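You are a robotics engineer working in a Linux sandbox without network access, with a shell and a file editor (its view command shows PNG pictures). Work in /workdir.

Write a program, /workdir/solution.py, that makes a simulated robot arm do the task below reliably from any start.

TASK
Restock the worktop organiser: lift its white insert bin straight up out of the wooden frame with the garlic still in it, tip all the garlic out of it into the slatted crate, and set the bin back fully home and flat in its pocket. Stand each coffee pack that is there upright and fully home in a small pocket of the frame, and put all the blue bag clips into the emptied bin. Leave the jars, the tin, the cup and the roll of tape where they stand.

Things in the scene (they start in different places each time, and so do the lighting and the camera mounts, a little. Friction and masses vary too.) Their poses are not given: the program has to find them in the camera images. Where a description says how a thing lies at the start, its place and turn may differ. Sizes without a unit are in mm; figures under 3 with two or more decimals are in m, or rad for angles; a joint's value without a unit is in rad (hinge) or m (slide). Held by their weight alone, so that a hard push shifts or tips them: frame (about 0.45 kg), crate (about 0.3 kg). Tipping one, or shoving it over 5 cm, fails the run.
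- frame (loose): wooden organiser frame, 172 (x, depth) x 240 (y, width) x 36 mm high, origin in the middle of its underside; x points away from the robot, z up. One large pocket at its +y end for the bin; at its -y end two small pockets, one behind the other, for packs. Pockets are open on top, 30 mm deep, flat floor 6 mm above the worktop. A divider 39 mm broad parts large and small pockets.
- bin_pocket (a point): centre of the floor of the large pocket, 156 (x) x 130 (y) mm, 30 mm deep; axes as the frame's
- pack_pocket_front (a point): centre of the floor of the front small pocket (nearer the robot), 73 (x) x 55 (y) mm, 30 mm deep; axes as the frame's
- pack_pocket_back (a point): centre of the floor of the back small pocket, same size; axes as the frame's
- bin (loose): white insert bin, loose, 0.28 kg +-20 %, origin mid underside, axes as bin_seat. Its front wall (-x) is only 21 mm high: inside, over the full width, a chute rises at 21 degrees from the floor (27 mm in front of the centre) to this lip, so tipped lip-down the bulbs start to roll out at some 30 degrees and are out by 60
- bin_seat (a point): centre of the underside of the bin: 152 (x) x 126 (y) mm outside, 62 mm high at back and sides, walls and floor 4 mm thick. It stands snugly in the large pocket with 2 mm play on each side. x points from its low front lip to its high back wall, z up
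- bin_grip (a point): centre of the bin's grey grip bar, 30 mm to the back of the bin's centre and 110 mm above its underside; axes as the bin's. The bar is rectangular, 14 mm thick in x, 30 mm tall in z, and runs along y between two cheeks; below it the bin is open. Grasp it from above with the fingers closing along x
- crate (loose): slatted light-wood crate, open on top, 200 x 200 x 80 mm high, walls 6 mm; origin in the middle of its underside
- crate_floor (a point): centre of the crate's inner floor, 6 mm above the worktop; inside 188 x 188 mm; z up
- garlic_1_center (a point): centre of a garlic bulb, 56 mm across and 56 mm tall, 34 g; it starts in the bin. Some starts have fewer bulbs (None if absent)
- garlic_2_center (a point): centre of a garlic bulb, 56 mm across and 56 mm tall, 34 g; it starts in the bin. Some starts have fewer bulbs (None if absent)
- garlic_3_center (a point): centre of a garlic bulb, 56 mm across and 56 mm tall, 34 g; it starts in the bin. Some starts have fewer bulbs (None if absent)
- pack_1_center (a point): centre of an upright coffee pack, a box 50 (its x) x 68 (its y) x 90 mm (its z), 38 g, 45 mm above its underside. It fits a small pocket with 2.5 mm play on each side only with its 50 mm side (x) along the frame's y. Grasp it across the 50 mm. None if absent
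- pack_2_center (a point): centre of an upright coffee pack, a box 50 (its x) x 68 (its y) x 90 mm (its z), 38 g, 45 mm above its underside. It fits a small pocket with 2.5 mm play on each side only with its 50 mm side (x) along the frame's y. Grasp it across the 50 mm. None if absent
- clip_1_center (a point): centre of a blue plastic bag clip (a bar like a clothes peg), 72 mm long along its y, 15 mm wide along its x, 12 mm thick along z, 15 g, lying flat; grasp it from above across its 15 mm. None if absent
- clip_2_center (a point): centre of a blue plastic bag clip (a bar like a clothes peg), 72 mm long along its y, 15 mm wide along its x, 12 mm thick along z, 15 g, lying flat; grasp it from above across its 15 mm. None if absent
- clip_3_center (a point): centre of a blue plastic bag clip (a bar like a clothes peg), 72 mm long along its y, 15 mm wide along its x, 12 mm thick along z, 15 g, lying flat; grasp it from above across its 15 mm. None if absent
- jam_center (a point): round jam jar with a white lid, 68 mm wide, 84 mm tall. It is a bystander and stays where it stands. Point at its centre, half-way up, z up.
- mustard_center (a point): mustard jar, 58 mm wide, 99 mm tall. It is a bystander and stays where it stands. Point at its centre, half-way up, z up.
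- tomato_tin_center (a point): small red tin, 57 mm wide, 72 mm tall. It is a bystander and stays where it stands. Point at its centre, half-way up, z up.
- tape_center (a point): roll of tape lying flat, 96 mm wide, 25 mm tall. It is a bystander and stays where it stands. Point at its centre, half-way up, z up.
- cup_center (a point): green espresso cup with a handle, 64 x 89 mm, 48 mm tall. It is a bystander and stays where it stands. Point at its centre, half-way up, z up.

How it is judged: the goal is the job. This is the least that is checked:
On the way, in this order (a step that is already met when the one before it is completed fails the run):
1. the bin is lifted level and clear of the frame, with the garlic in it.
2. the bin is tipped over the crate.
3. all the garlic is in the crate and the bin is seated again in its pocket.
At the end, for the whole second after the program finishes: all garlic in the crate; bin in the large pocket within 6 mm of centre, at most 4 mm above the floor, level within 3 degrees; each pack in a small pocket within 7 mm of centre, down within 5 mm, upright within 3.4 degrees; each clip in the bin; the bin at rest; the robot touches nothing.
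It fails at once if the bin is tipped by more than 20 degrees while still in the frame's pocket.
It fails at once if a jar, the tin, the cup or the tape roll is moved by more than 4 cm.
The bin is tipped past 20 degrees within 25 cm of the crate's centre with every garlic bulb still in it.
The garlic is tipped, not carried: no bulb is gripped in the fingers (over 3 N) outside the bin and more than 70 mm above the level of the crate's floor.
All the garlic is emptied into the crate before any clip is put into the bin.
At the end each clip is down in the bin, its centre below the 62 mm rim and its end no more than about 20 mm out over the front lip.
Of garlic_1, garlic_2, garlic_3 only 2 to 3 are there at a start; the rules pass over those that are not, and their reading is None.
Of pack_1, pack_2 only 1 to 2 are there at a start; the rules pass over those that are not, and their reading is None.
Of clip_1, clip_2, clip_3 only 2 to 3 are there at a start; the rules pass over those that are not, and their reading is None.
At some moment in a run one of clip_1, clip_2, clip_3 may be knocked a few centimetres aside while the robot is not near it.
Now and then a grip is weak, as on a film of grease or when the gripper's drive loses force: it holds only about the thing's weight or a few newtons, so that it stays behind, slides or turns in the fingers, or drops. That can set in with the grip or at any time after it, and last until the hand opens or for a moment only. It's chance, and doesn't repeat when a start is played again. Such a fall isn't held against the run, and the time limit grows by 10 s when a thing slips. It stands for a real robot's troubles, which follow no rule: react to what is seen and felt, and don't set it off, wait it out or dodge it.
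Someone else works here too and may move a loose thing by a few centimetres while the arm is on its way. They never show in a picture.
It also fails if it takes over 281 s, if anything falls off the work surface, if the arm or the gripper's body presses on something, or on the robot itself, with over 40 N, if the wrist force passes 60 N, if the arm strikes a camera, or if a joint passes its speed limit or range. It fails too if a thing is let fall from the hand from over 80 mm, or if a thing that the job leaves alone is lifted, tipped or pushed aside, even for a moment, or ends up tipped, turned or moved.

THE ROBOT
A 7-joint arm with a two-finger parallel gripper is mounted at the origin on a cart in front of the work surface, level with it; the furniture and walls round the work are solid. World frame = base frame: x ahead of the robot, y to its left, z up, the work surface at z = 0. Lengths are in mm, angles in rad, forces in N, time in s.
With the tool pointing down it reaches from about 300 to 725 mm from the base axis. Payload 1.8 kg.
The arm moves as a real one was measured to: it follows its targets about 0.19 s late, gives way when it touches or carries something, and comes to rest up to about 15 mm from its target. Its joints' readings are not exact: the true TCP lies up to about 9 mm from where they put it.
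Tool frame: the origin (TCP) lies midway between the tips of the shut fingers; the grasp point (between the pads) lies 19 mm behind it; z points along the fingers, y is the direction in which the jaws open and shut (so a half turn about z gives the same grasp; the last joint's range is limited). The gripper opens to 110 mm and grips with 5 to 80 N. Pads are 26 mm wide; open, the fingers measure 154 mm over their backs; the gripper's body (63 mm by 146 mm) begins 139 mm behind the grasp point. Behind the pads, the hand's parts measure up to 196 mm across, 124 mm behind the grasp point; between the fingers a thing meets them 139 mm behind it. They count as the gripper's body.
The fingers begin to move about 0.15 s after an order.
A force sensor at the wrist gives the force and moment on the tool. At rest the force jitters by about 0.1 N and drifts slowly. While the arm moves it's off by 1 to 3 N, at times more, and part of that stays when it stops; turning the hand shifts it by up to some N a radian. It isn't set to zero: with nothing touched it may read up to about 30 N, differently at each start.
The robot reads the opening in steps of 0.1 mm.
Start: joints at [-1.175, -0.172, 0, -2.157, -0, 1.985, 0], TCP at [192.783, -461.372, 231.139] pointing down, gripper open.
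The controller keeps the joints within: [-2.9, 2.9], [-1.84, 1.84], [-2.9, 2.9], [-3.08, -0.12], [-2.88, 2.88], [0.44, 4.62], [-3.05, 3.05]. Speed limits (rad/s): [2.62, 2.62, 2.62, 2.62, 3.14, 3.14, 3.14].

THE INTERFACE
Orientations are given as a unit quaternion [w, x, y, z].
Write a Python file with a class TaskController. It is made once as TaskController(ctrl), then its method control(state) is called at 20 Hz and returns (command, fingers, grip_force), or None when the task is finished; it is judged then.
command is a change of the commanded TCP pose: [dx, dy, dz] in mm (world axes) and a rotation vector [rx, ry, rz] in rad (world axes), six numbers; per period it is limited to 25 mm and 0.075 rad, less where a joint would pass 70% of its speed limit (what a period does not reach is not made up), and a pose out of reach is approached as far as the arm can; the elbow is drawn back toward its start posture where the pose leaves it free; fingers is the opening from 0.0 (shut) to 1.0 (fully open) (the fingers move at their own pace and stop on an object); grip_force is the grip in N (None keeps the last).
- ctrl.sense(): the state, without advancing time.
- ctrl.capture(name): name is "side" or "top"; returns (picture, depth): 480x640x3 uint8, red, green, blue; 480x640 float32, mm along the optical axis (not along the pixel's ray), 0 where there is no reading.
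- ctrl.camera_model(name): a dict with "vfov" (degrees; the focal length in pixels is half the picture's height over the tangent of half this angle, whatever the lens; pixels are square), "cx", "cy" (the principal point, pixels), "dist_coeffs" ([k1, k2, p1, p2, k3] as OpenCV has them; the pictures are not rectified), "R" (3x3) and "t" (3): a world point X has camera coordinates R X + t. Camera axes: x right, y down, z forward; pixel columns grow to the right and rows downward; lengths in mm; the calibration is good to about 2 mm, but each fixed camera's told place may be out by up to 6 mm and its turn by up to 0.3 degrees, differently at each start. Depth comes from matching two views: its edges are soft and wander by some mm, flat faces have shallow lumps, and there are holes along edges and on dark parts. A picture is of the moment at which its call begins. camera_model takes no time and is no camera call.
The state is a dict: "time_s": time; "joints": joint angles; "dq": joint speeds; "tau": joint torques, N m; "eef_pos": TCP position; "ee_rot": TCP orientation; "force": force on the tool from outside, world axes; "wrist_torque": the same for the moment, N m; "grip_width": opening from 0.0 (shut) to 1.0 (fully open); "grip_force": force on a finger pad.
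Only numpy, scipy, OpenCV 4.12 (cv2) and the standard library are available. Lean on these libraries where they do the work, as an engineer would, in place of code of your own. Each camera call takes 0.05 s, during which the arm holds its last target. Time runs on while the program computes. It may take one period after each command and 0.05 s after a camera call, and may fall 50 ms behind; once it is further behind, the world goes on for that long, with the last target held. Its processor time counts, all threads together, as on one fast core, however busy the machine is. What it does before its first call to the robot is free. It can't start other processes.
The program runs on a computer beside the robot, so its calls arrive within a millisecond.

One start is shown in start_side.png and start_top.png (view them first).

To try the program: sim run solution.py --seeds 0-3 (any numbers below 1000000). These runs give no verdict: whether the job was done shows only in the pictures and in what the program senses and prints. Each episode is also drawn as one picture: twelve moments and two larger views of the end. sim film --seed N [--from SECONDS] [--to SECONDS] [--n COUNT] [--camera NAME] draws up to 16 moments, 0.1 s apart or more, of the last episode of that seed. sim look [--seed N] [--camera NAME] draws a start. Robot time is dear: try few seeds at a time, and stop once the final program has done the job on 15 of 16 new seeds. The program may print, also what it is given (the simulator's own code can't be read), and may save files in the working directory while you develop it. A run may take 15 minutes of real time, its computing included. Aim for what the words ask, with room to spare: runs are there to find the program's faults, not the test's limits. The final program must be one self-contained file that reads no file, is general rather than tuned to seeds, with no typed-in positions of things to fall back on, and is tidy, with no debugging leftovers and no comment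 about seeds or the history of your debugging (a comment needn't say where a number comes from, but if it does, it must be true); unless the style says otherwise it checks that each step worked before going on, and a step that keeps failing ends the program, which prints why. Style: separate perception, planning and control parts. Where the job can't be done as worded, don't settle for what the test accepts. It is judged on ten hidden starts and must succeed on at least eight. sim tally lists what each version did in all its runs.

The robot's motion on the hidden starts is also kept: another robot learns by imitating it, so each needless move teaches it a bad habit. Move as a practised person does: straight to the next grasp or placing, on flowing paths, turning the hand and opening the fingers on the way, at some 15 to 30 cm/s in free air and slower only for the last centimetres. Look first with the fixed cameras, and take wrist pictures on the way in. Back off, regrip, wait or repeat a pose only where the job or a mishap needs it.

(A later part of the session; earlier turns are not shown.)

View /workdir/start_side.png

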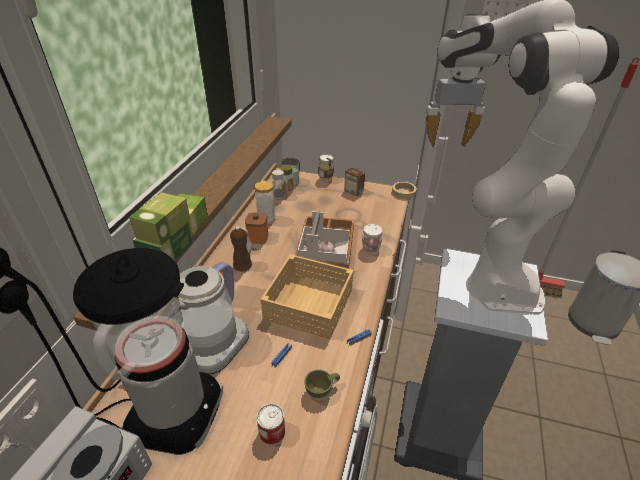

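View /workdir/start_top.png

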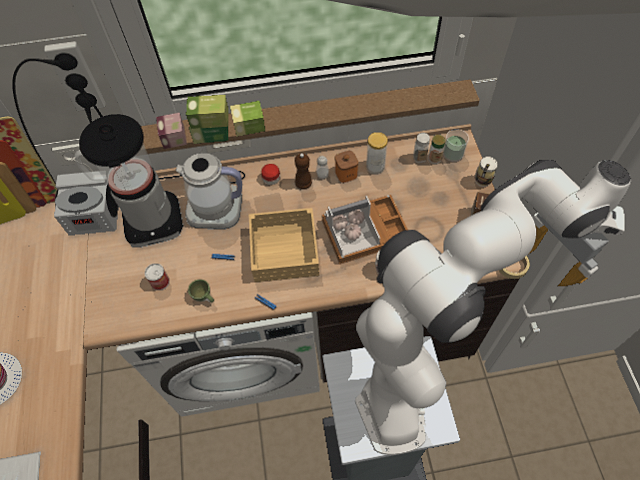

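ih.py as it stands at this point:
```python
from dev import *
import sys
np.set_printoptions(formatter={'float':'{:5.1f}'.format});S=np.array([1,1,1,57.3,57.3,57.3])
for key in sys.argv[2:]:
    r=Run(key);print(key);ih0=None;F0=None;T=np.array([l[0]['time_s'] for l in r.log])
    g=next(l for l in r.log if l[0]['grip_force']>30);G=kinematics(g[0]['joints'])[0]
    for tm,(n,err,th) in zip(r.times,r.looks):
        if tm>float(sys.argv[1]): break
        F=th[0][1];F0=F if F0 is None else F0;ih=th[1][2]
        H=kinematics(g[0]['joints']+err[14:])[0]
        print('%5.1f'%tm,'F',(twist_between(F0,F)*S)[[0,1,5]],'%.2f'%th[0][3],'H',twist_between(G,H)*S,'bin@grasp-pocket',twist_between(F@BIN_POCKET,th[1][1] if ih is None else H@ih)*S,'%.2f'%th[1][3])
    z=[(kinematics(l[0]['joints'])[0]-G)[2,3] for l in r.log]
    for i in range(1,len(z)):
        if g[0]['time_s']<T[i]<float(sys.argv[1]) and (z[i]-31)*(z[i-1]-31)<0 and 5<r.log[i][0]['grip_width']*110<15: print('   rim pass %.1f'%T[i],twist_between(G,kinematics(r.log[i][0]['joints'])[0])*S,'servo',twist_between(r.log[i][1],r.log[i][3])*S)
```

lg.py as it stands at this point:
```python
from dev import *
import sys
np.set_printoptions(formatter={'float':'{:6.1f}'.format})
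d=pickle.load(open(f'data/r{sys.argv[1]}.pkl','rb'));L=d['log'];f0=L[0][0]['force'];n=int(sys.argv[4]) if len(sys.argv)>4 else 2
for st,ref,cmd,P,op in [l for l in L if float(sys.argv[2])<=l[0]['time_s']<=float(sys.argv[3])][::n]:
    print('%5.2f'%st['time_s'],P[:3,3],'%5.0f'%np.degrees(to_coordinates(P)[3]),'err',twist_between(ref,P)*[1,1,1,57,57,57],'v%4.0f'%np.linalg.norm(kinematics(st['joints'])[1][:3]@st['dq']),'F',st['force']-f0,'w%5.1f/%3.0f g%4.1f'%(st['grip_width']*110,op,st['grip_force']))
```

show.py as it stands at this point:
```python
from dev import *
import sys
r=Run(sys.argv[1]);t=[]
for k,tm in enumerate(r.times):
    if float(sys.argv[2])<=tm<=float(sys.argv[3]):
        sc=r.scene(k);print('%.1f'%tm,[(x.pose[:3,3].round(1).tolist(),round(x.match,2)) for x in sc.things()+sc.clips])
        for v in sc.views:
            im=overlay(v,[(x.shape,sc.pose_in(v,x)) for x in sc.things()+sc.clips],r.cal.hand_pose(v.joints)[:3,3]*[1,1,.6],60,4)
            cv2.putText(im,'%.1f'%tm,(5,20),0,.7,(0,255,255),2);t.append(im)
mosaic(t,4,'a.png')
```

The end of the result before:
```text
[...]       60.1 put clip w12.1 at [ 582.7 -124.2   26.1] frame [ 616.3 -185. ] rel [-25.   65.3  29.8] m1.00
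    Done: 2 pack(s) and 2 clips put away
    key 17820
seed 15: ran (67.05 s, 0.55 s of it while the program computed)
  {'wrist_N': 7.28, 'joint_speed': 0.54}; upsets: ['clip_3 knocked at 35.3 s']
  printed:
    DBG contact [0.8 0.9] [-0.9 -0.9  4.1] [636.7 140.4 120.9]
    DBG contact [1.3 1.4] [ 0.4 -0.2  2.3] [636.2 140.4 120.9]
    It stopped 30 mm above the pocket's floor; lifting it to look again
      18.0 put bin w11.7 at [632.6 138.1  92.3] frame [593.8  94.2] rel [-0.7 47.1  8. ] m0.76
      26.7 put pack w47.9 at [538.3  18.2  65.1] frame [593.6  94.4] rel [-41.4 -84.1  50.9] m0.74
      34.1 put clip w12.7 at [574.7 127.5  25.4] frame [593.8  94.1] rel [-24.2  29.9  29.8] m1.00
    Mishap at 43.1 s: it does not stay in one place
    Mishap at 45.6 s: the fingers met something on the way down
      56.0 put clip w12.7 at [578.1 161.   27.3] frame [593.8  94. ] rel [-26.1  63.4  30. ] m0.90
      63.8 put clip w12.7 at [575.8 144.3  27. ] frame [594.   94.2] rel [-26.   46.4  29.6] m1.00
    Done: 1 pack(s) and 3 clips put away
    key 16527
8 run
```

```bash
cd /workdir; python3 ih.py 16 16239 17012 16100 14675 16979 16527 | grep -v "^  [0-9]\.. F.*0.00$"; python3 lg.py 17012 12 17.3 2; python3 lg.py 14675 18.5 22 2
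```

```bash
cd /workdir; python3 show.py 16100 26 32; cp a.png b.png; python3 show.py 16527 35 47.5
```

View /workdir/a.png

View /workdir/b.png

```text
16239
  6.5 F [ -1.7  -1.1   0.4] 0.75 H [ -3.1   6.4  -2.5   1.0   0.4  -0.3] bin@grasp-pocket [  1.1   0.1  -0.1  -0.0  -0.1  -0.2] 0.67
  7.4 F [ -2.0  -1.4   0.3] 0.76 H [ -3.3   5.5  -2.4   1.0   0.5  -0.4] bin@grasp-pocket [  1.0   0.2  -0.2  -0.1   0.1  -0.1] 0.74
  9.8 F [ -2.0  -1.4   0.3] 0.73 H [ -3.1   5.7  -2.5   1.1   0.4  -0.3] bin@grasp-pocket [  1.2   0.7   0.7   0.5   0.0  -0.0] 0.65
 11.2 F [ -2.0  -1.4   0.3] 0.79 H [ -2.9   5.7  -2.5   1.1   0.4  -0.3] bin@grasp-pocket [  1.4   1.3   0.6  -0.0  -0.0   0.0] 0.84
 12.2 F [ -2.0  -1.4   0.3] 0.74 H [ -2.9   5.7  -2.4   1.1   0.4  -0.3] bin@grasp-pocket [  1.1   1.5   0.3  -0.0  -0.2   0.1] 0.68
   rim pass 5.7 [  0.3  -0.8  32.8  -0.1   0.0   0.0] servo [  0.9   1.1  -4.7   0.4  -0.0   0.1]
   rim pass 13.2 [ -1.1  -2.8  29.1  -0.1   0.4  -0.3] servo [  0.1  -0.9   1.8  -0.1   0.2  -0.2]
17012
  7.3 F [ -0.8  -0.4   0.0] 0.57 H [ -4.7   3.6  -2.4   0.8   0.7  -0.5] bin@grasp-pocket [  0.3  -0.5  -0.4   0.1  -0.1   0.4] 0.65
  8.4 F [ -0.6  -0.5   0.0] 0.69 H [ -4.5   3.6  -2.5   0.8   0.7  -0.5] bin@grasp-pocket [  0.1  -0.5  -0.8  -0.2  -0.0   0.4] 0.62
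 10.8 F [ -0.2  -0.4  -0.0] 0.57 H [ -3.9   4.3  -2.7   0.9   0.6  -0.5] bin@grasp-pocket [  0.2  -0.7  -0.2   0.4  -0.3   0.4] 0.77
 12.0 F [  0.1  -0.4  -0.0] 0.54 H [ -4.0   4.2  -2.6   0.9   0.6  -0.5] bin@grasp-pocket [ -0.3  -0.8  -0.1   0.1  -0.3   0.4] 0.69
 13.0 F [  0.1  -0.4  -0.0] 0.54 H [ -4.0   4.1  -2.6   0.9   0.6  -0.5] bin@grasp-pocket [ -0.4  -1.0  -0.0  -0.0  -0.3   0.4] 0.69
   rim pass 6.2 [  0.2   0.2  33.4   0.2   0.0  -0.2] servo [  1.1   1.1  -3.8   0.3   0.0   0.0]
   rim pass 13.9 [  1.2   0.8  29.9  -0.0   0.3  -0.4] servo [  0.0   0.0   6.0   0.0   0.0  -0.0]
16100
  7.4 F [  0.7   1.7  -0.1] 0.68 H [ -6.4   3.2  -2.6   0.6   1.0  -0.3] bin@grasp-pocket [  0.5   0.1  -1.2  -0.1  -0.0   0.1] 0.68
  8.3 F [  0.7   1.6  -0.1] 0.71 H [ -6.4   3.2  -2.6   0.6   1.0  -0.3] bin@grasp-pocket [  0.2  -1.2  -1.6  -0.1  -0.1   0.1] 0.70
 10.7 F [  1.0   1.7  -0.1] 0.66 H [ -6.0   3.7  -2.9   0.7   0.9  -0.3] bin@grasp-pocket [ -1.0  -4.7   2.9  -1.2  -0.1   0.1] 0.69
 12.1 F [  1.2   1.7  -0.1] 0.70 H [ -5.9   3.6  -2.9   0.7   0.9  -0.3] bin@grasp-pocket [ -0.7  -3.0   2.8  -1.2  -0.1  -0.0] 0.77
 13.1 F [  1.2   1.6  -0.1] 0.59 H [ -5.9   3.4  -2.9   0.7   0.9  -0.4] bin@grasp-pocket [ -0.4  -1.5   2.5  -0.6  -0.3  -0.1] 0.73
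   rim pass 6.3 [  0.2   0.4  33.3   0.2  -0.0  -0.2] servo [  0.9   1.7  -3.9   0.3   0.1   0.0]
   rim pass 14.0 [  1.4   1.7  29.9   0.7   0.4   0.1] servo [  1.1   1.6   2.3   0.3   0.1   0.0]
14675
  6.1 F [ -0.5  -1.1   0.0] 0.78 H [ -3.0   4.4  -1.6   0.9   0.4  -0.6] bin@grasp-pocket [ -0.1  -1.1  -0.1   0.1  -0.1  -0.0] 0.71
  7.0 F [ -0.7  -1.5  -0.0] 0.80 H [ -3.3   3.9  -1.6   0.9   0.4  -0.6] bin@grasp-pocket [ -0.1  -1.0  -0.4  -0.1   0.0   0.0] 0.74
  9.4 F [ -0.5  -1.1  -0.1] 0.72 H [ -2.9   3.9  -1.8   0.9   0.3  -0.5] bin@grasp-pocket [  0.1  -1.7   0.2  -0.0  -0.0   0.3] 0.72
 10.8 F [ -0.5  -1.1  -0.1] 0.72 H [ -2.8   4.0  -1.8   0.9   0.3  -0.4] bin@grasp-pocket [  0.3  -0.5   0.2  -0.2  -0.1   0.3] 0.83
 11.8 F [ -0.5  -0.8  -0.1] 0.81 H [ -2.9   3.9  -1.8   0.9   0.3  -0.5] bin@grasp-pocket [ -0.1  -1.2  -0.0   0.0  -0.2   0.4] 0.65
   rim pass 5.4 [  0.3  -0.5  31.6   0.0   0.2   0.2] servo [  0.8   0.0  -6.0   0.1   0.2   0.1]
   rim pass 12.7 [  0.3   1.7  30.9  -0.1   0.4  -0.5] servo [  0.1   1.2   0.8   0.0   0.2  -0.1]
16979
  5.8 F [  0.5   0.5  -0.0] 0.69 H [ -2.7   4.2  -1.7   0.9   0.3  -0.6] bin@grasp-pocket [ -0.0  -0.3  -0.6   0.2  -0.0  -0.1] 0.78
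  6.7 F [  0.5   0.7  -0.0] 0.79 H [ -2.9   3.9  -1.7   0.9   0.3  -0.6] bin@grasp-pocket [ -0.2  -0.7  -1.2   0.1   0.0  -0.0] 0.62
  9.2 F [  0.6   0.9  -0.1] 0.70 H [ -2.5   3.8  -1.9   0.9   0.2  -0.4] bin@grasp-pocket [  0.1  -2.0  -0.1  -0.0  -0.0   0.2] 0.74
 10.5 F [  0.7   0.9  -0.1] 0.73 H [ -2.4   3.9  -1.9   0.8   0.2  -0.4] bin@grasp-pocket [  0.1  -0.9  -0.3  -0.0  -0.1   0.3] 0.77
 11.5 F [  0.6   0.9  -0.1] 0.65 H [ -2.4   3.9  -1.9   0.8   0.2  -0.4] bin@grasp-pocket [ -0.3  -0.6  -0.4  -0.2  -0.1   0.3] 0.71
   rim pass 5.2 [  0.3  -0.7  32.0  -0.0   0.2   0.1] servo [  0.9  -0.2  -5.5   0.1   0.2   0.1]
   rim pass 12.4 [  0.2  -0.0  29.1   0.1   0.3  -0.5] servo [  0.0   0.2   1.1  -0.0   0.2  -0.2]
16527
  7.1 F [ -0.5   0.5   0.7] 0.76 H [ -5.9   3.2  -2.3   0.7   0.9  -0.3] bin@grasp-pocket [  0.6   1.1  -1.4  -0.0  -0.0   0.0] 0.66
  8.0 F [ -0.3   0.3   0.8] 0.75 H [ -5.9   3.1  -2.4   0.7   0.9  -0.3] bin@grasp-pocket [  0.2   0.0  -1.8   0.2  -0.1  -0.0] 0.71
 10.5 F [  0.0   0.4   0.8] 0.79 H [ -5.6   3.7  -3.0   0.8   0.9  -0.4] bin@grasp-pocket [ -0.8  -3.1   4.3   0.4  -0.2  -0.2] 0.76
 11.8 F [  0.3   0.5   0.8] 0.77 H [ -5.6   3.6  -3.0   0.8   0.9  -0.4] bin@grasp-pocket [ -0.8  -1.8   4.1  -0.2  -0.1  -0.3] 0.69
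 12.8 F [  0.5   0.5   0.8] 0.78 H [ -5.6   3.6  -2.8   0.8   0.9  -0.4] bin@grasp-pocket [ -1.0  -1.1   3.0  -0.1  -0.3  -0.2] 0.77
   rim pass 6.3 [ -0.2  -0.8  33.2  -0.0   0.1  -0.2] servo [  0.7   1.7  -4.2   0.4   0.1  -0.1]
   rim pass 13.7 [  1.7   1.9  29.4   0.1   0.4   0.3] servo [  0.0   0.0   6.0   0.0  -0.0  -0.0]
12.04 [ 610.7 -145.3  236.9]    35 err [   5.5  -18.2    7.5   -2.5   -2.3   -4.3] v 229 F [   1.0   -1.2   -1.6] w 11.7/  0 g60.0
12.24 [ 606.1 -105.3  224.4]    43 err [   0.3  -11.2    6.4   -1.3   -1.4   -2.8] v 175 F [   0.4   -1.4   -1.9] w 11.7/  0 g60.0
12.34 [ 604.5  -89.7  219.0]    46 err [  -1.8  -17.5    8.6   -2.0   -2.1   -4.0] v 195 F [   2.1   -1.9   -1.8] w 11.7/  0 g60.0
12.44 [ 601.0  -68.4  211.5]    50 err [  -5.7  -18.2    8.8   -1.8   -2.2   -4.1] v 249 F [  -0.4   -2.2   -1.8] w 11.7/  0 g60.0
12.54 [ 601.5  -43.4  204.3]    55 err [  -5.8  -15.1    9.3   -1.2   -2.6   -3.5] v 254 F [   0.1   -1.8   -2.1] w 11.7/  0 g60.0
12.64 [ 600.7  -20.6  196.5]    59 err [  -7.2  -14.1    9.2   -1.0   -2.2   -3.2] v 230 F [   1.7   -1.6   -2.7] w 11.7/  0 g60.0
12.74 [ 599.4    1.3  188.7]    64 err [  -9.0  -14.1    9.1   -0.9   -1.7   -3.0] v 232 F [   1.1   -1.3   -1.8] w 11.7/  0 g60.0
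12.84 [ 599.3   23.5  181.4]    68 err [  -9.6  -13.8    9.5   -0.9   -1.6   -2.8] v 233 F [   1.5   -1.7   -2.6] w 11.7/  0 g60.0
12.94 [ 599.6   45.4  174.1]    72 err [  -9.7  -12.4    9.8   -0.7   -1.6   -2.6] v 221 F [   2.1   -1.3   -2.0] w 11.7/  0 g60.0
13.09 [ 601.5   73.4  162.1]    78 err [  -8.4  -12.2   12.5   -0.5   -2.2   -2.7] v 175 F [   1.2    0.2   -2.3] w 11.7/  0 g60.0
13.24 [ 606.0   89.4  149.8]    81 err [  -4.0   -2.3    5.7   -0.2   -0.9   -0.9] v 104 F [   2.2    0.1   -2.7] w 11.7/  0 g60.0
13.34 [ 609.2   93.9  143.1]    82 err [  -0.9    0.3    2.7   -0.1   -0.6   -0.4] v  71 F [   2.5   -0.3   -3.0] w 11.7/  0 g60.0
13.44 [ 610.7   95.5  138.2]    82 err [   0.7    1.9    0.4   -0.1   -0.3   -0.0] v  42 F [   1.6   -0.6   -2.7] w 11.7/  0 g60.0
13.54 [ 610.4   95.8  134.8]    82 err [   0.3    2.2   -0.8   -0.1   -0.0    0.1] v  26 F [   1.4   -0.9   -2.4] w 11.7/  0 g60.0
13.64 [ 610.5   95.5  132.6]    82 err [   0.4    2.0   -0.1   -0.1    0.1    0.2] v  21 F [   1.3   -0.9   -2.2] w 11.7/  0 g60.0
13.74 [ 611.1   95.0  130.0]    82 err [   1.0    1.4    1.2   -0.0    0.0    0.2] v  33 F [   1.4   -0.9   -2.4] w 11.7/  0 g60.0
13.84 [ 611.2   94.4  126.5]    82 err [   1.1    0.9    2.1   -0.0   -0.0    0.1] v  42 F [   1.7   -1.3   -2.6] w 11.7/  0 g60.0
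13.94 [ 611.0   94.1  122.3]    82 err [   0.0    0.0    6.0    0.0    0.0   -0.0] v  43 F [   0.5   -1.2    0.1] w 11.7/  0 g60.0
14.04 [ 611.9   93.9  121.2]    82 err [   0.9   -0.1    4.9    0.1   -0.2    0.0] v  10 F [   0.1   -1.5    2.2] w 11.7/  0 g60.0
14.14 [ 612.0   94.1  121.2]    82 err [   1.1    0.0    4.9    0.1   -0.2    0.0] v   2 F [   0.6   -1.8    2.0] w 11.7/  0 g60.0
14.24 [ 612.0   94.1  121.2]    82 err [   1.1    0.0    4.8    0.2   -0.2    0.0] v   1 F [   0.9   -1.8    1.8] w 11.7/  0 g60.0
14.34 [ 612.0   94.1  121.1]    82 err [   1.1    0.1    4.8    0.2   -0.2    0.0] v   0 F [   1.0   -1.8    1.9] w 11.7/  0 g60.0
14.44 [ 612.0   94.2  121.1]    82 err [   1.0    0.1    4.8    0.2   -0.2    0.0] v   2 F [   1.0   -1.7    1.7] w 11.7/  0 g60.0
14.54 [ 612.0   94.3  121.1]    82 err [   1.1    0.3    4.8    0.2   -0.2    0.0] v   0 F [   1.0   -1.7    1.7] w 11.7/  0 g60.0
14.64 [ 612.0   94.3  121.1]    82 err [   1.3    0.4    4.8    0.1   -0.2    0.0] v   3 F [   0.8   -1.5    2.4] w 11.7/  0 g60.0
14.74 [ 612.0   94.4  121.3]    82 err [   1.8    0.8    5.0    0.0   -0.2    0.0] v   3 F [   0.8   -1.1    1.4] w 11.7/  0 g60.0
14.84 [ 612.0   94.5  121.4]    82 err [   2.3    1.3    5.1   -0.0   -0.2    0.0] v   1 F [   1.2   -1.0    0.1] w 11.7/  0 g60.0
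14.94 [ 611.9   94.6  121.4]    82 err [   2.6    1.6    5.1   -0.0   -0.2    0.0] v   2 F [   1.7   -0.7   -0.6] w 11.7/  0 g60.0
15.04 [ 611.6   94.5  121.4]    82 err [   2.6    1.7    5.1    0.0   -0.2    0.0] v   4 F [   1.9   -0.8   -0.9] w 11.7/  0 g60.0
15.14 [ 611.3   94.4  121.4]    82 err [   2.4    1.6    5.0    0.1   -0.2    0.0] v   3 F [   1.9   -0.9   -0.7] w 11.7/  0 g60.0
15.24 [ 611.0   94.2  121.3]    82 err [   2.0    1.4    5.0    0.1   -0.1   -0.0] v   7 F [   1.6   -0.5   -0.6] w 11.7/  0 g60.0
15.34 [ 610.7   93.9  121.3]    82 err [   1.8    1.1    5.0    0.1   -0.1    0.0] v   5 F [   1.7   -0.6   -0.5] w 11.7/  0 g60.0
15.44 [ 610.2   93.5  121.3]    82 err [   1.5    0.9    5.0    0.1   -0.1    0.0] v   7 F [   1.6   -0.2   -0.7] w 11.7/  0 g60.0
15.54 [ 609.6   92.9  121.3]    82 err [   1.4    0.6    5.0    0.1   -0.1    0.0] v  10 F [   1.7   -0.7   -0.8] w 11.7/  0 g60.0
15.64 [ 608.8   92.2  121.0]    82 err [   1.1    0.2    4.7    0.0   -0.0    0.0] v  22 F [   1.5   -0.6   -1.9] w 11.7/  0 g60.0
15.74 [ 607.3   90.9  119.5]    82 err [  -0.0   -0.8    3.2   -0.1    0.2    0.0] v  23 F [   2.3   -1.0   -2.4] w 11.7/  0 g60.0
15.84 [ 606.3   90.0  118.6]    82 err [  -0.7   -1.5    2.3   -0.2    0.3    0.0] v   7 F [   2.4   -1.0   -2.8] w 11.7/  0 g60.0
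15.94 [ 606.2   89.9  118.4]    82 err [  -0.8   -1.5    2.1   -0.2    0.3    0.0] v   3 F [   2.1   -1.3   -2.4] w 11.7/  0 g60.0
16.04 [ 606.5   90.2  117.9]    82 err [  -0.5   -1.3    1.8   -0.1    0.2    0.0] v  12 F [   1.5   -1.3   -2.2] w 11.7/  0 g60.0
16.14 [ 606.5   90.8  116.5]    82 err [  -0.5   -0.7    1.1   -0.0    0.1    0.1] v  19 F [   1.5   -0.9   -2.5] w 11.7/  0 g60.0
16.24 [ 606.1   91.3  114.6]    82 err [  -0.9   -0.1    1.1    0.0    0.0    0.1] v  21 F [   1.6   -0.9   -2.2] w 11.7/  0 g60.0
16.34 [ 606.1   91.6  112.1]    82 err [  -0.8    0.4    1.5    0.1   -0.1    0.1] v  30 F [   1.6   -0.8   -2.6] w 11.7/  0 g60.0
16.44 [ 606.1   91.7  108.6]    82 err [  -0.8    0.6    1.8    0.1   -0.1    0.1] v  40 F [   1.5   -0.8   -2.2] w 11.7/  0 g60.0
16.54 [ 606.2   91.5  104.4]    82 err [  -0.6    0.6    2.0    0.1   -0.1    0.0] v  45 F [   1.3   -0.8   -2.1] w 11.7/  0 g60.0
16.64 [ 606.4   91.3   99.9]    82 err [  -0.4    0.5    2.0    0.1   -0.1   -0.1] v  46 F [   1.5   -0.9   -2.1] w 11.7/  0 g60.0
16.74 [ 606.4   91.0   95.6]    82 err [  -0.3    0.4    1.7    0.1   -0.1   -0.1] v  39 F [   1.5   -0.7   -2.3] w 11.7/  0 g60.0
16.84 [ 606.7   91.0   92.6]    82 err [   0.0    0.6    2.0    0.1   -0.1   -0.1] v   9 F [   0.3   -0.1    2.9] w 11.7/  0 g60.0
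16.94 [ 606.9   91.1   92.6]    82 err [   0.2    0.8    4.1    0.1   -0.1   -0.1] v   2 F [   0.4   -0.7    1.9] w 11.7/  0 g60.0
17.04 [ 606.9   91.1   92.6]    82 err [   0.2    0.8    5.2    0.1   -0.1   -0.1] v   2 F [   0.2   -0.7    2.1] w 11.7/  0 g60.0
17.14 [ 607.0   91.0   92.6]    82 err [   0.3    0.7    5.5    0.1   -0.1   -0.0] v   3 F [   0.5   -0.5    1.4] w 11.7/ 36 g60.0
17.24 [ 606.9   90.9   92.4]    82 err [   0.2    0.6    5.2   -0.0   -0.1    0.1] v   2 F [  -0.2   -0.4    4.4] w 11.7/ 36 g60.0
18.52 [ 394.1 -336.8   74.3]   -71 err [  -0.7   -0.2    3.0   -0.1    0.0    0.1] v  71 F [  -0.3   -0.0    0.3] w 74.0/ 74 g 0.0
18.62 [ 394.0 -336.6   68.0]   -71 err [  -0.8   -0.0    2.3   -0.0    0.1    0.1] v  56 F [  -0.4   -0.3    0.0] w 74.0/ 74 g 0.0
18.73 [ 394.1 -336.3   63.5]   -71 err [  -0.7    0.3    1.4    0.0    0.2    0.1] v  36 F [  -0.1    0.4    0.5] w 74.0/ 74 g 0.0
18.82 [ 394.4 -336.0   60.8]   -71 err [  -0.4    0.6    0.4    0.0    0.2    0.1] v  20 F [  -0.1    0.6    0.3] w 74.0/ 74 g 0.0
18.93 [ 394.6 -335.9   59.5]   -71 err [  -0.2    0.7   -0.5    0.1    0.2    0.1] v   8 F [  -0.1    0.0    0.5] w 74.0/  0 g 0.0
19.02 [ 394.8 -336.0   59.2]   -71 err [   0.0    0.6   -0.8    0.1    0.2    0.1] v   1 F [   0.0    0.0    0.4] w 74.0/  0 g 0.0
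19.12 [ 394.9 -336.1   59.1]   -71 err [   0.1    0.5   -0.9    0.1    0.1    0.1] v   2 F [  -0.6    0.1    1.4] w 48.3/  0 g17.2
19.23 [ 394.9 -336.2   59.1]   -71 err [   0.1    0.4   -0.9    0.1    0.1    0.1] v   1 F [  -0.3    0.5    1.5] w 47.9/  0 g25.0
19.32 [ 394.9 -336.2   59.1]   -71 err [   0.1    0.4   -0.9    0.1    0.1    0.1] v   1 F [  -0.3    0.5    1.1] w 47.9/  0 g25.0
19.43 [ 395.0 -336.3   59.4]   -71 err [   0.2    0.3   -1.1    0.1    0.0    0.1] v   9 F [   0.2    0.2    0.1] w 47.9/  0 g25.0
19.52 [ 395.3 -336.3   60.9]   -71 err [   0.5    0.3   -2.1    0.1   -0.1    0.1] v  25 F [  -0.3   -0.1   -0.7] w 47.9/  0 g25.0
19.62 [ 394.8 -334.6   64.4]   -71 err [  -0.1    1.5   -3.9    0.2    0.0    0.0] v  53 F [  -0.4   -0.5   -0.6] w 47.9/  0 g25.0
19.73 [ 395.4 -331.2   70.4]   -70 err [  -0.1    2.3   -5.6    0.3    0.1   -0.1] v  90 F [  -0.2   -0.9   -0.5] w 47.9/  0 g25.0
19.82 [ 398.2 -324.6   78.5]   -68 err [   1.2    3.0   -6.5    0.3    0.1   -0.5] v 123 F [  -0.4   -0.5   -0.8] w 47.9/  0 g25.0
19.98 [ 404.3 -310.5   92.2]   -63 err [   1.9   -5.3   -9.1    0.4    0.1   -3.7] v 150 F [   0.3    0.1    0.2] w 47.9/  0 g25.0
20.12 [ 409.8 -293.9  103.3]   -57 err [   3.9   -3.2   -4.4    0.4    0.0   -3.3] v 124 F [  -0.5   -0.6    0.3] w 47.9/  0 g25.0
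20.23 [ 412.1 -281.8  108.9]   -51 err [   2.7   -6.0   -4.7    0.3    0.1   -3.6] v 152 F [   0.5   -1.4    0.3] w 47.9/  0 g25.0
20.32 [ 415.6 -266.5  114.1]   -45 err [   2.6   -5.6   -4.3    0.4    0.1   -3.2] v 175 F [  -0.3   -0.4    0.2] w 47.9/  0 g25.0
20.43 [ 419.6 -250.2  118.6]   -39 err [   3.1   -4.1   -3.2    0.3    0.1   -3.0] v 171 F [   0.5   -0.4    0.2] w 47.9/  0 g25.0
20.52 [ 423.2 -234.2  121.5]   -33 err [   3.2   -2.9   -2.0    0.2    0.1   -2.9] v 162 F [   0.6    0.6    1.1] w 47.9/  0 g25.0
20.62 [ 426.5 -219.0  123.0]   -27 err [   2.9   -2.6   -1.1    0.1    0.1   -2.9] v 152 F [   0.1   -1.0   -0.2] w 47.9/  0 g25.0
20.73 [ 429.0 -204.6  123.3]   -22 err [   1.9   -2.8   -0.7    0.1    0.1   -2.9] v 142 F [   0.7   -0.8    0.5] w 47.9/  0 g25.0
20.82 [ 430.8 -191.9  122.6]   -17 err [  -0.6   -8.0    0.9    0.0    0.2   -4.8] v 116 F [   0.2   -0.4    0.0] w 47.9/  0 g25.0
21.02 [ 433.7 -175.5  118.0]   -10 err [  -0.1   -1.7    0.7   -0.1    0.1   -1.7] v  60 F [   0.3    0.6   -0.0] w 47.9/  0 g25.0
21.12 [ 433.8 -171.9  115.5]    -8 err [  -0.6   -0.7    1.3   -0.1    0.1   -1.1] v  31 F [  -0.1    0.3    0.2] w 47.9/  0 g25.0
21.23 [ 433.5 -170.4  113.5]    -7 err [  -0.8    0.3    1.8   -0.1    0.0   -0.4] v  24 F [   0.0   -0.4    0.1] w 47.9/  0 g25.0
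21.32 [ 433.4 -169.8  111.3]    -7 err [  -0.6    1.0    1.6   -0.1    0.0   -0.1] v  25 F [  -0.3   -0.4    0.3] w 47.9/  0 g25.0
21.43 [ 433.7 -169.6  108.4]    -7 err [   0.0    1.1    1.1   -0.1   -0.0    0.1] v  34 F [   0.1   -0.1    0.5] w 47.9/  0 g25.0
21.52 [ 433.9 -169.6  104.7]    -7 err [   0.6    1.0    0.6   -0.1   -0.0    0.1] v  41 F [   0.1   -0.4    0.1] w 47.9/  0 g25.0
21.62 [ 433.9 -169.6  100.4]    -7 err [   0.8    1.1    0.5   -0.1   -0.0    0.2] v  42 F [  -0.2   -0.6    0.2] w 47.9/  0 g25.0
21.73 [ 433.8 -169.5   96.1]    -7 err [   0.7    1.1    0.6   -0.1   -0.0    0.2] v  43 F [   0.1   -0.7    0.2] w 47.9/  0 g25.0
21.82 [ 434.6 -170.2   94.4]    -7 err [   0.6   -0.6    0.2   -0.0   -0.1   -0.0] v  12 F [  -0.7   -0.1    6.2] w 47.9/  0 g25.0
21.93 [ 434.8 -170.4   94.4]    -7 err [   0.9   -0.8    0.2    0.0   -0.2   -0.0] v   2 F [  -0.6    0.3    5.3] w 47.9/  0 g25.0
```

```text
27.0 [([549.9, 121.6, -0.0], 0.8), ([557.6, 165.9, 6.0], 0.73), ([562.0, -220.6, -0.0], 0.52), ([493.8, 46.0, 51.0], 0.68), ([424.3, 491.6, 6.0], 1), ([441.4, -348.1, 6.0], 0.9)]
27.8 [([549.9, 121.5, -0.0], 0.82), ([557.5, 166.0, 6.0], 0.73), ([562.0, -220.6, -0.0], 0.53), ([493.7, 46.0, 51.0], 0.68), ([424.3, 491.6, 6.0], 1), ([441.4, -348.1, 6.0], 0.9)]
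31.1 [([549.9, 121.5, -0.0], 0.82), ([557.6, 165.8, 6.0], 0.73), ([562.0, -220.6, -0.0], 0.55), ([493.8, 45.9, 51.0], 0.68), ([424.4, 491.6, 6.0], 1), ([441.4, -348.1, 6.0], 0.9)]
31.7 [([549.9, 121.5, -0.0], 0.82), ([557.6, 165.8, 6.0], 0.73), ([562.0, -220.6, -0.0], 0.54), ([493.8, 45.9, 51.0], 0.68), ([424.4, 491.6, 6.0], 1), ([441.4, -348.1, 6.0], 0.9)]
35.6 [([593.9, 94.1, -0.0], 0.9), ([601.4, 140.5, 6.0], 0.76), ([545.4, -168.8, -0.0], 0.67), ([539.4, 17.4, 51.0], 0.74), ([504.0, 446.1, 6.0], 1)]
36.4 [([594.0, 94.4, 0.0], 0.68), ([601.9, 140.0, 6.0], 0.76), ([545.4, -168.8, -0.0], 0.68), ([539.4, 17.7, 51.0], 0.74), ([509.3, 450.3, 6.0], 1)]
38.1 [([594.0, 94.3, 0.0], 0.74), ([601.7, 139.7, 6.0], 0.76), ([545.4, -168.8, -0.0], 0.66), ([539.3, 17.7, 51.0], 0.74), ([496.3, 439.2, 6.0], 1)]
38.9 [([594.0, 94.3, 0.0], 0.7), ([602.5, 140.1, 6.0], 0.76), ([545.4, -168.9, -0.0], 0.66), ([539.3, 17.7, 51.0], 0.74), ([499.2, 440.7, 6.0], 1), ([525.4, 439.6, 6.0], np.float64(0.47))]
39.5 [([594.0, 94.5, 0.0], 0.78), ([602.6, 139.9, 6.0], 0.76), ([545.4, -168.9, -0.0], 0.67), ([539.1, 18.0, 51.0], 0.74), ([509.0, 450.9, 6.0], 1), ([525.4, 439.6, 6.0], np.float64(0.47))]
40.0 [([594.0, 94.8, 0.0], 0.77), ([602.4, 140.1, 6.0], 0.76), ([545.4, -168.9, -0.0], 0.67), ([539.1, 18.4, 51.0], 0.74), ([492.6, 436.3, 6.0], 1), ([525.4, 439.6, 6.0], np.float64(0.47))]
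42.2 [([593.9, 94.3, 0.0], 0.72), ([602.0, 139.9, 6.0], 0.76), ([545.4, -168.9, -0.0], 0.67), ([538.9, 17.9, 51.0], 0.74), ([502.6, 443.8, 6.0], 1), ([525.4, 439.6, 6.0], np.float64(0.47))]
43.0 [([593.8, 94.0, 0.0], 0.74), ([602.1, 139.8, 6.0], 0.76), ([545.4, -168.9, -0.0], 0.67), ([538.8, 17.6, 51.0], 0.74), ([502.8, 444.3, 6.0], 1)]
44.2 [([593.8, 93.9, 0.0], 0.77), ([602.3, 139.7, 6.0], 0.76), ([545.4, -168.9, -0.0], 0.69), ([538.8, 17.5, 51.0], 0.74), ([508.8, 448.9, 6.0], 1)]
44.9 [([593.8, 93.8, 0.0], 0.67), ([602.1, 139.9, 6.0], 0.76), ([545.4, -169.0, -0.0], 0.7), ([538.7, 17.4, 51.0], 0.74), ([512.9, 452.2, 6.0], 1)]
46.7 [([593.7, 93.7, 0.0], 0.7), ([602.1, 139.8, 6.0], 0.76), ([545.4, -169.0, -0.0], 0.67), ([538.7, 17.3, 51.0], 0.74), ([511.9, 449.6, 6.0], 1)]
47.2 [([593.7, 93.5, 0.0], 0.68), ([602.1, 139.9, 6.0], 0.76), ([545.4, -169.0, -0.0], 0.66), ([538.6, 17.2, 51.0], 0.74), ([504.6, 445.2, 6.0], 1)]
```

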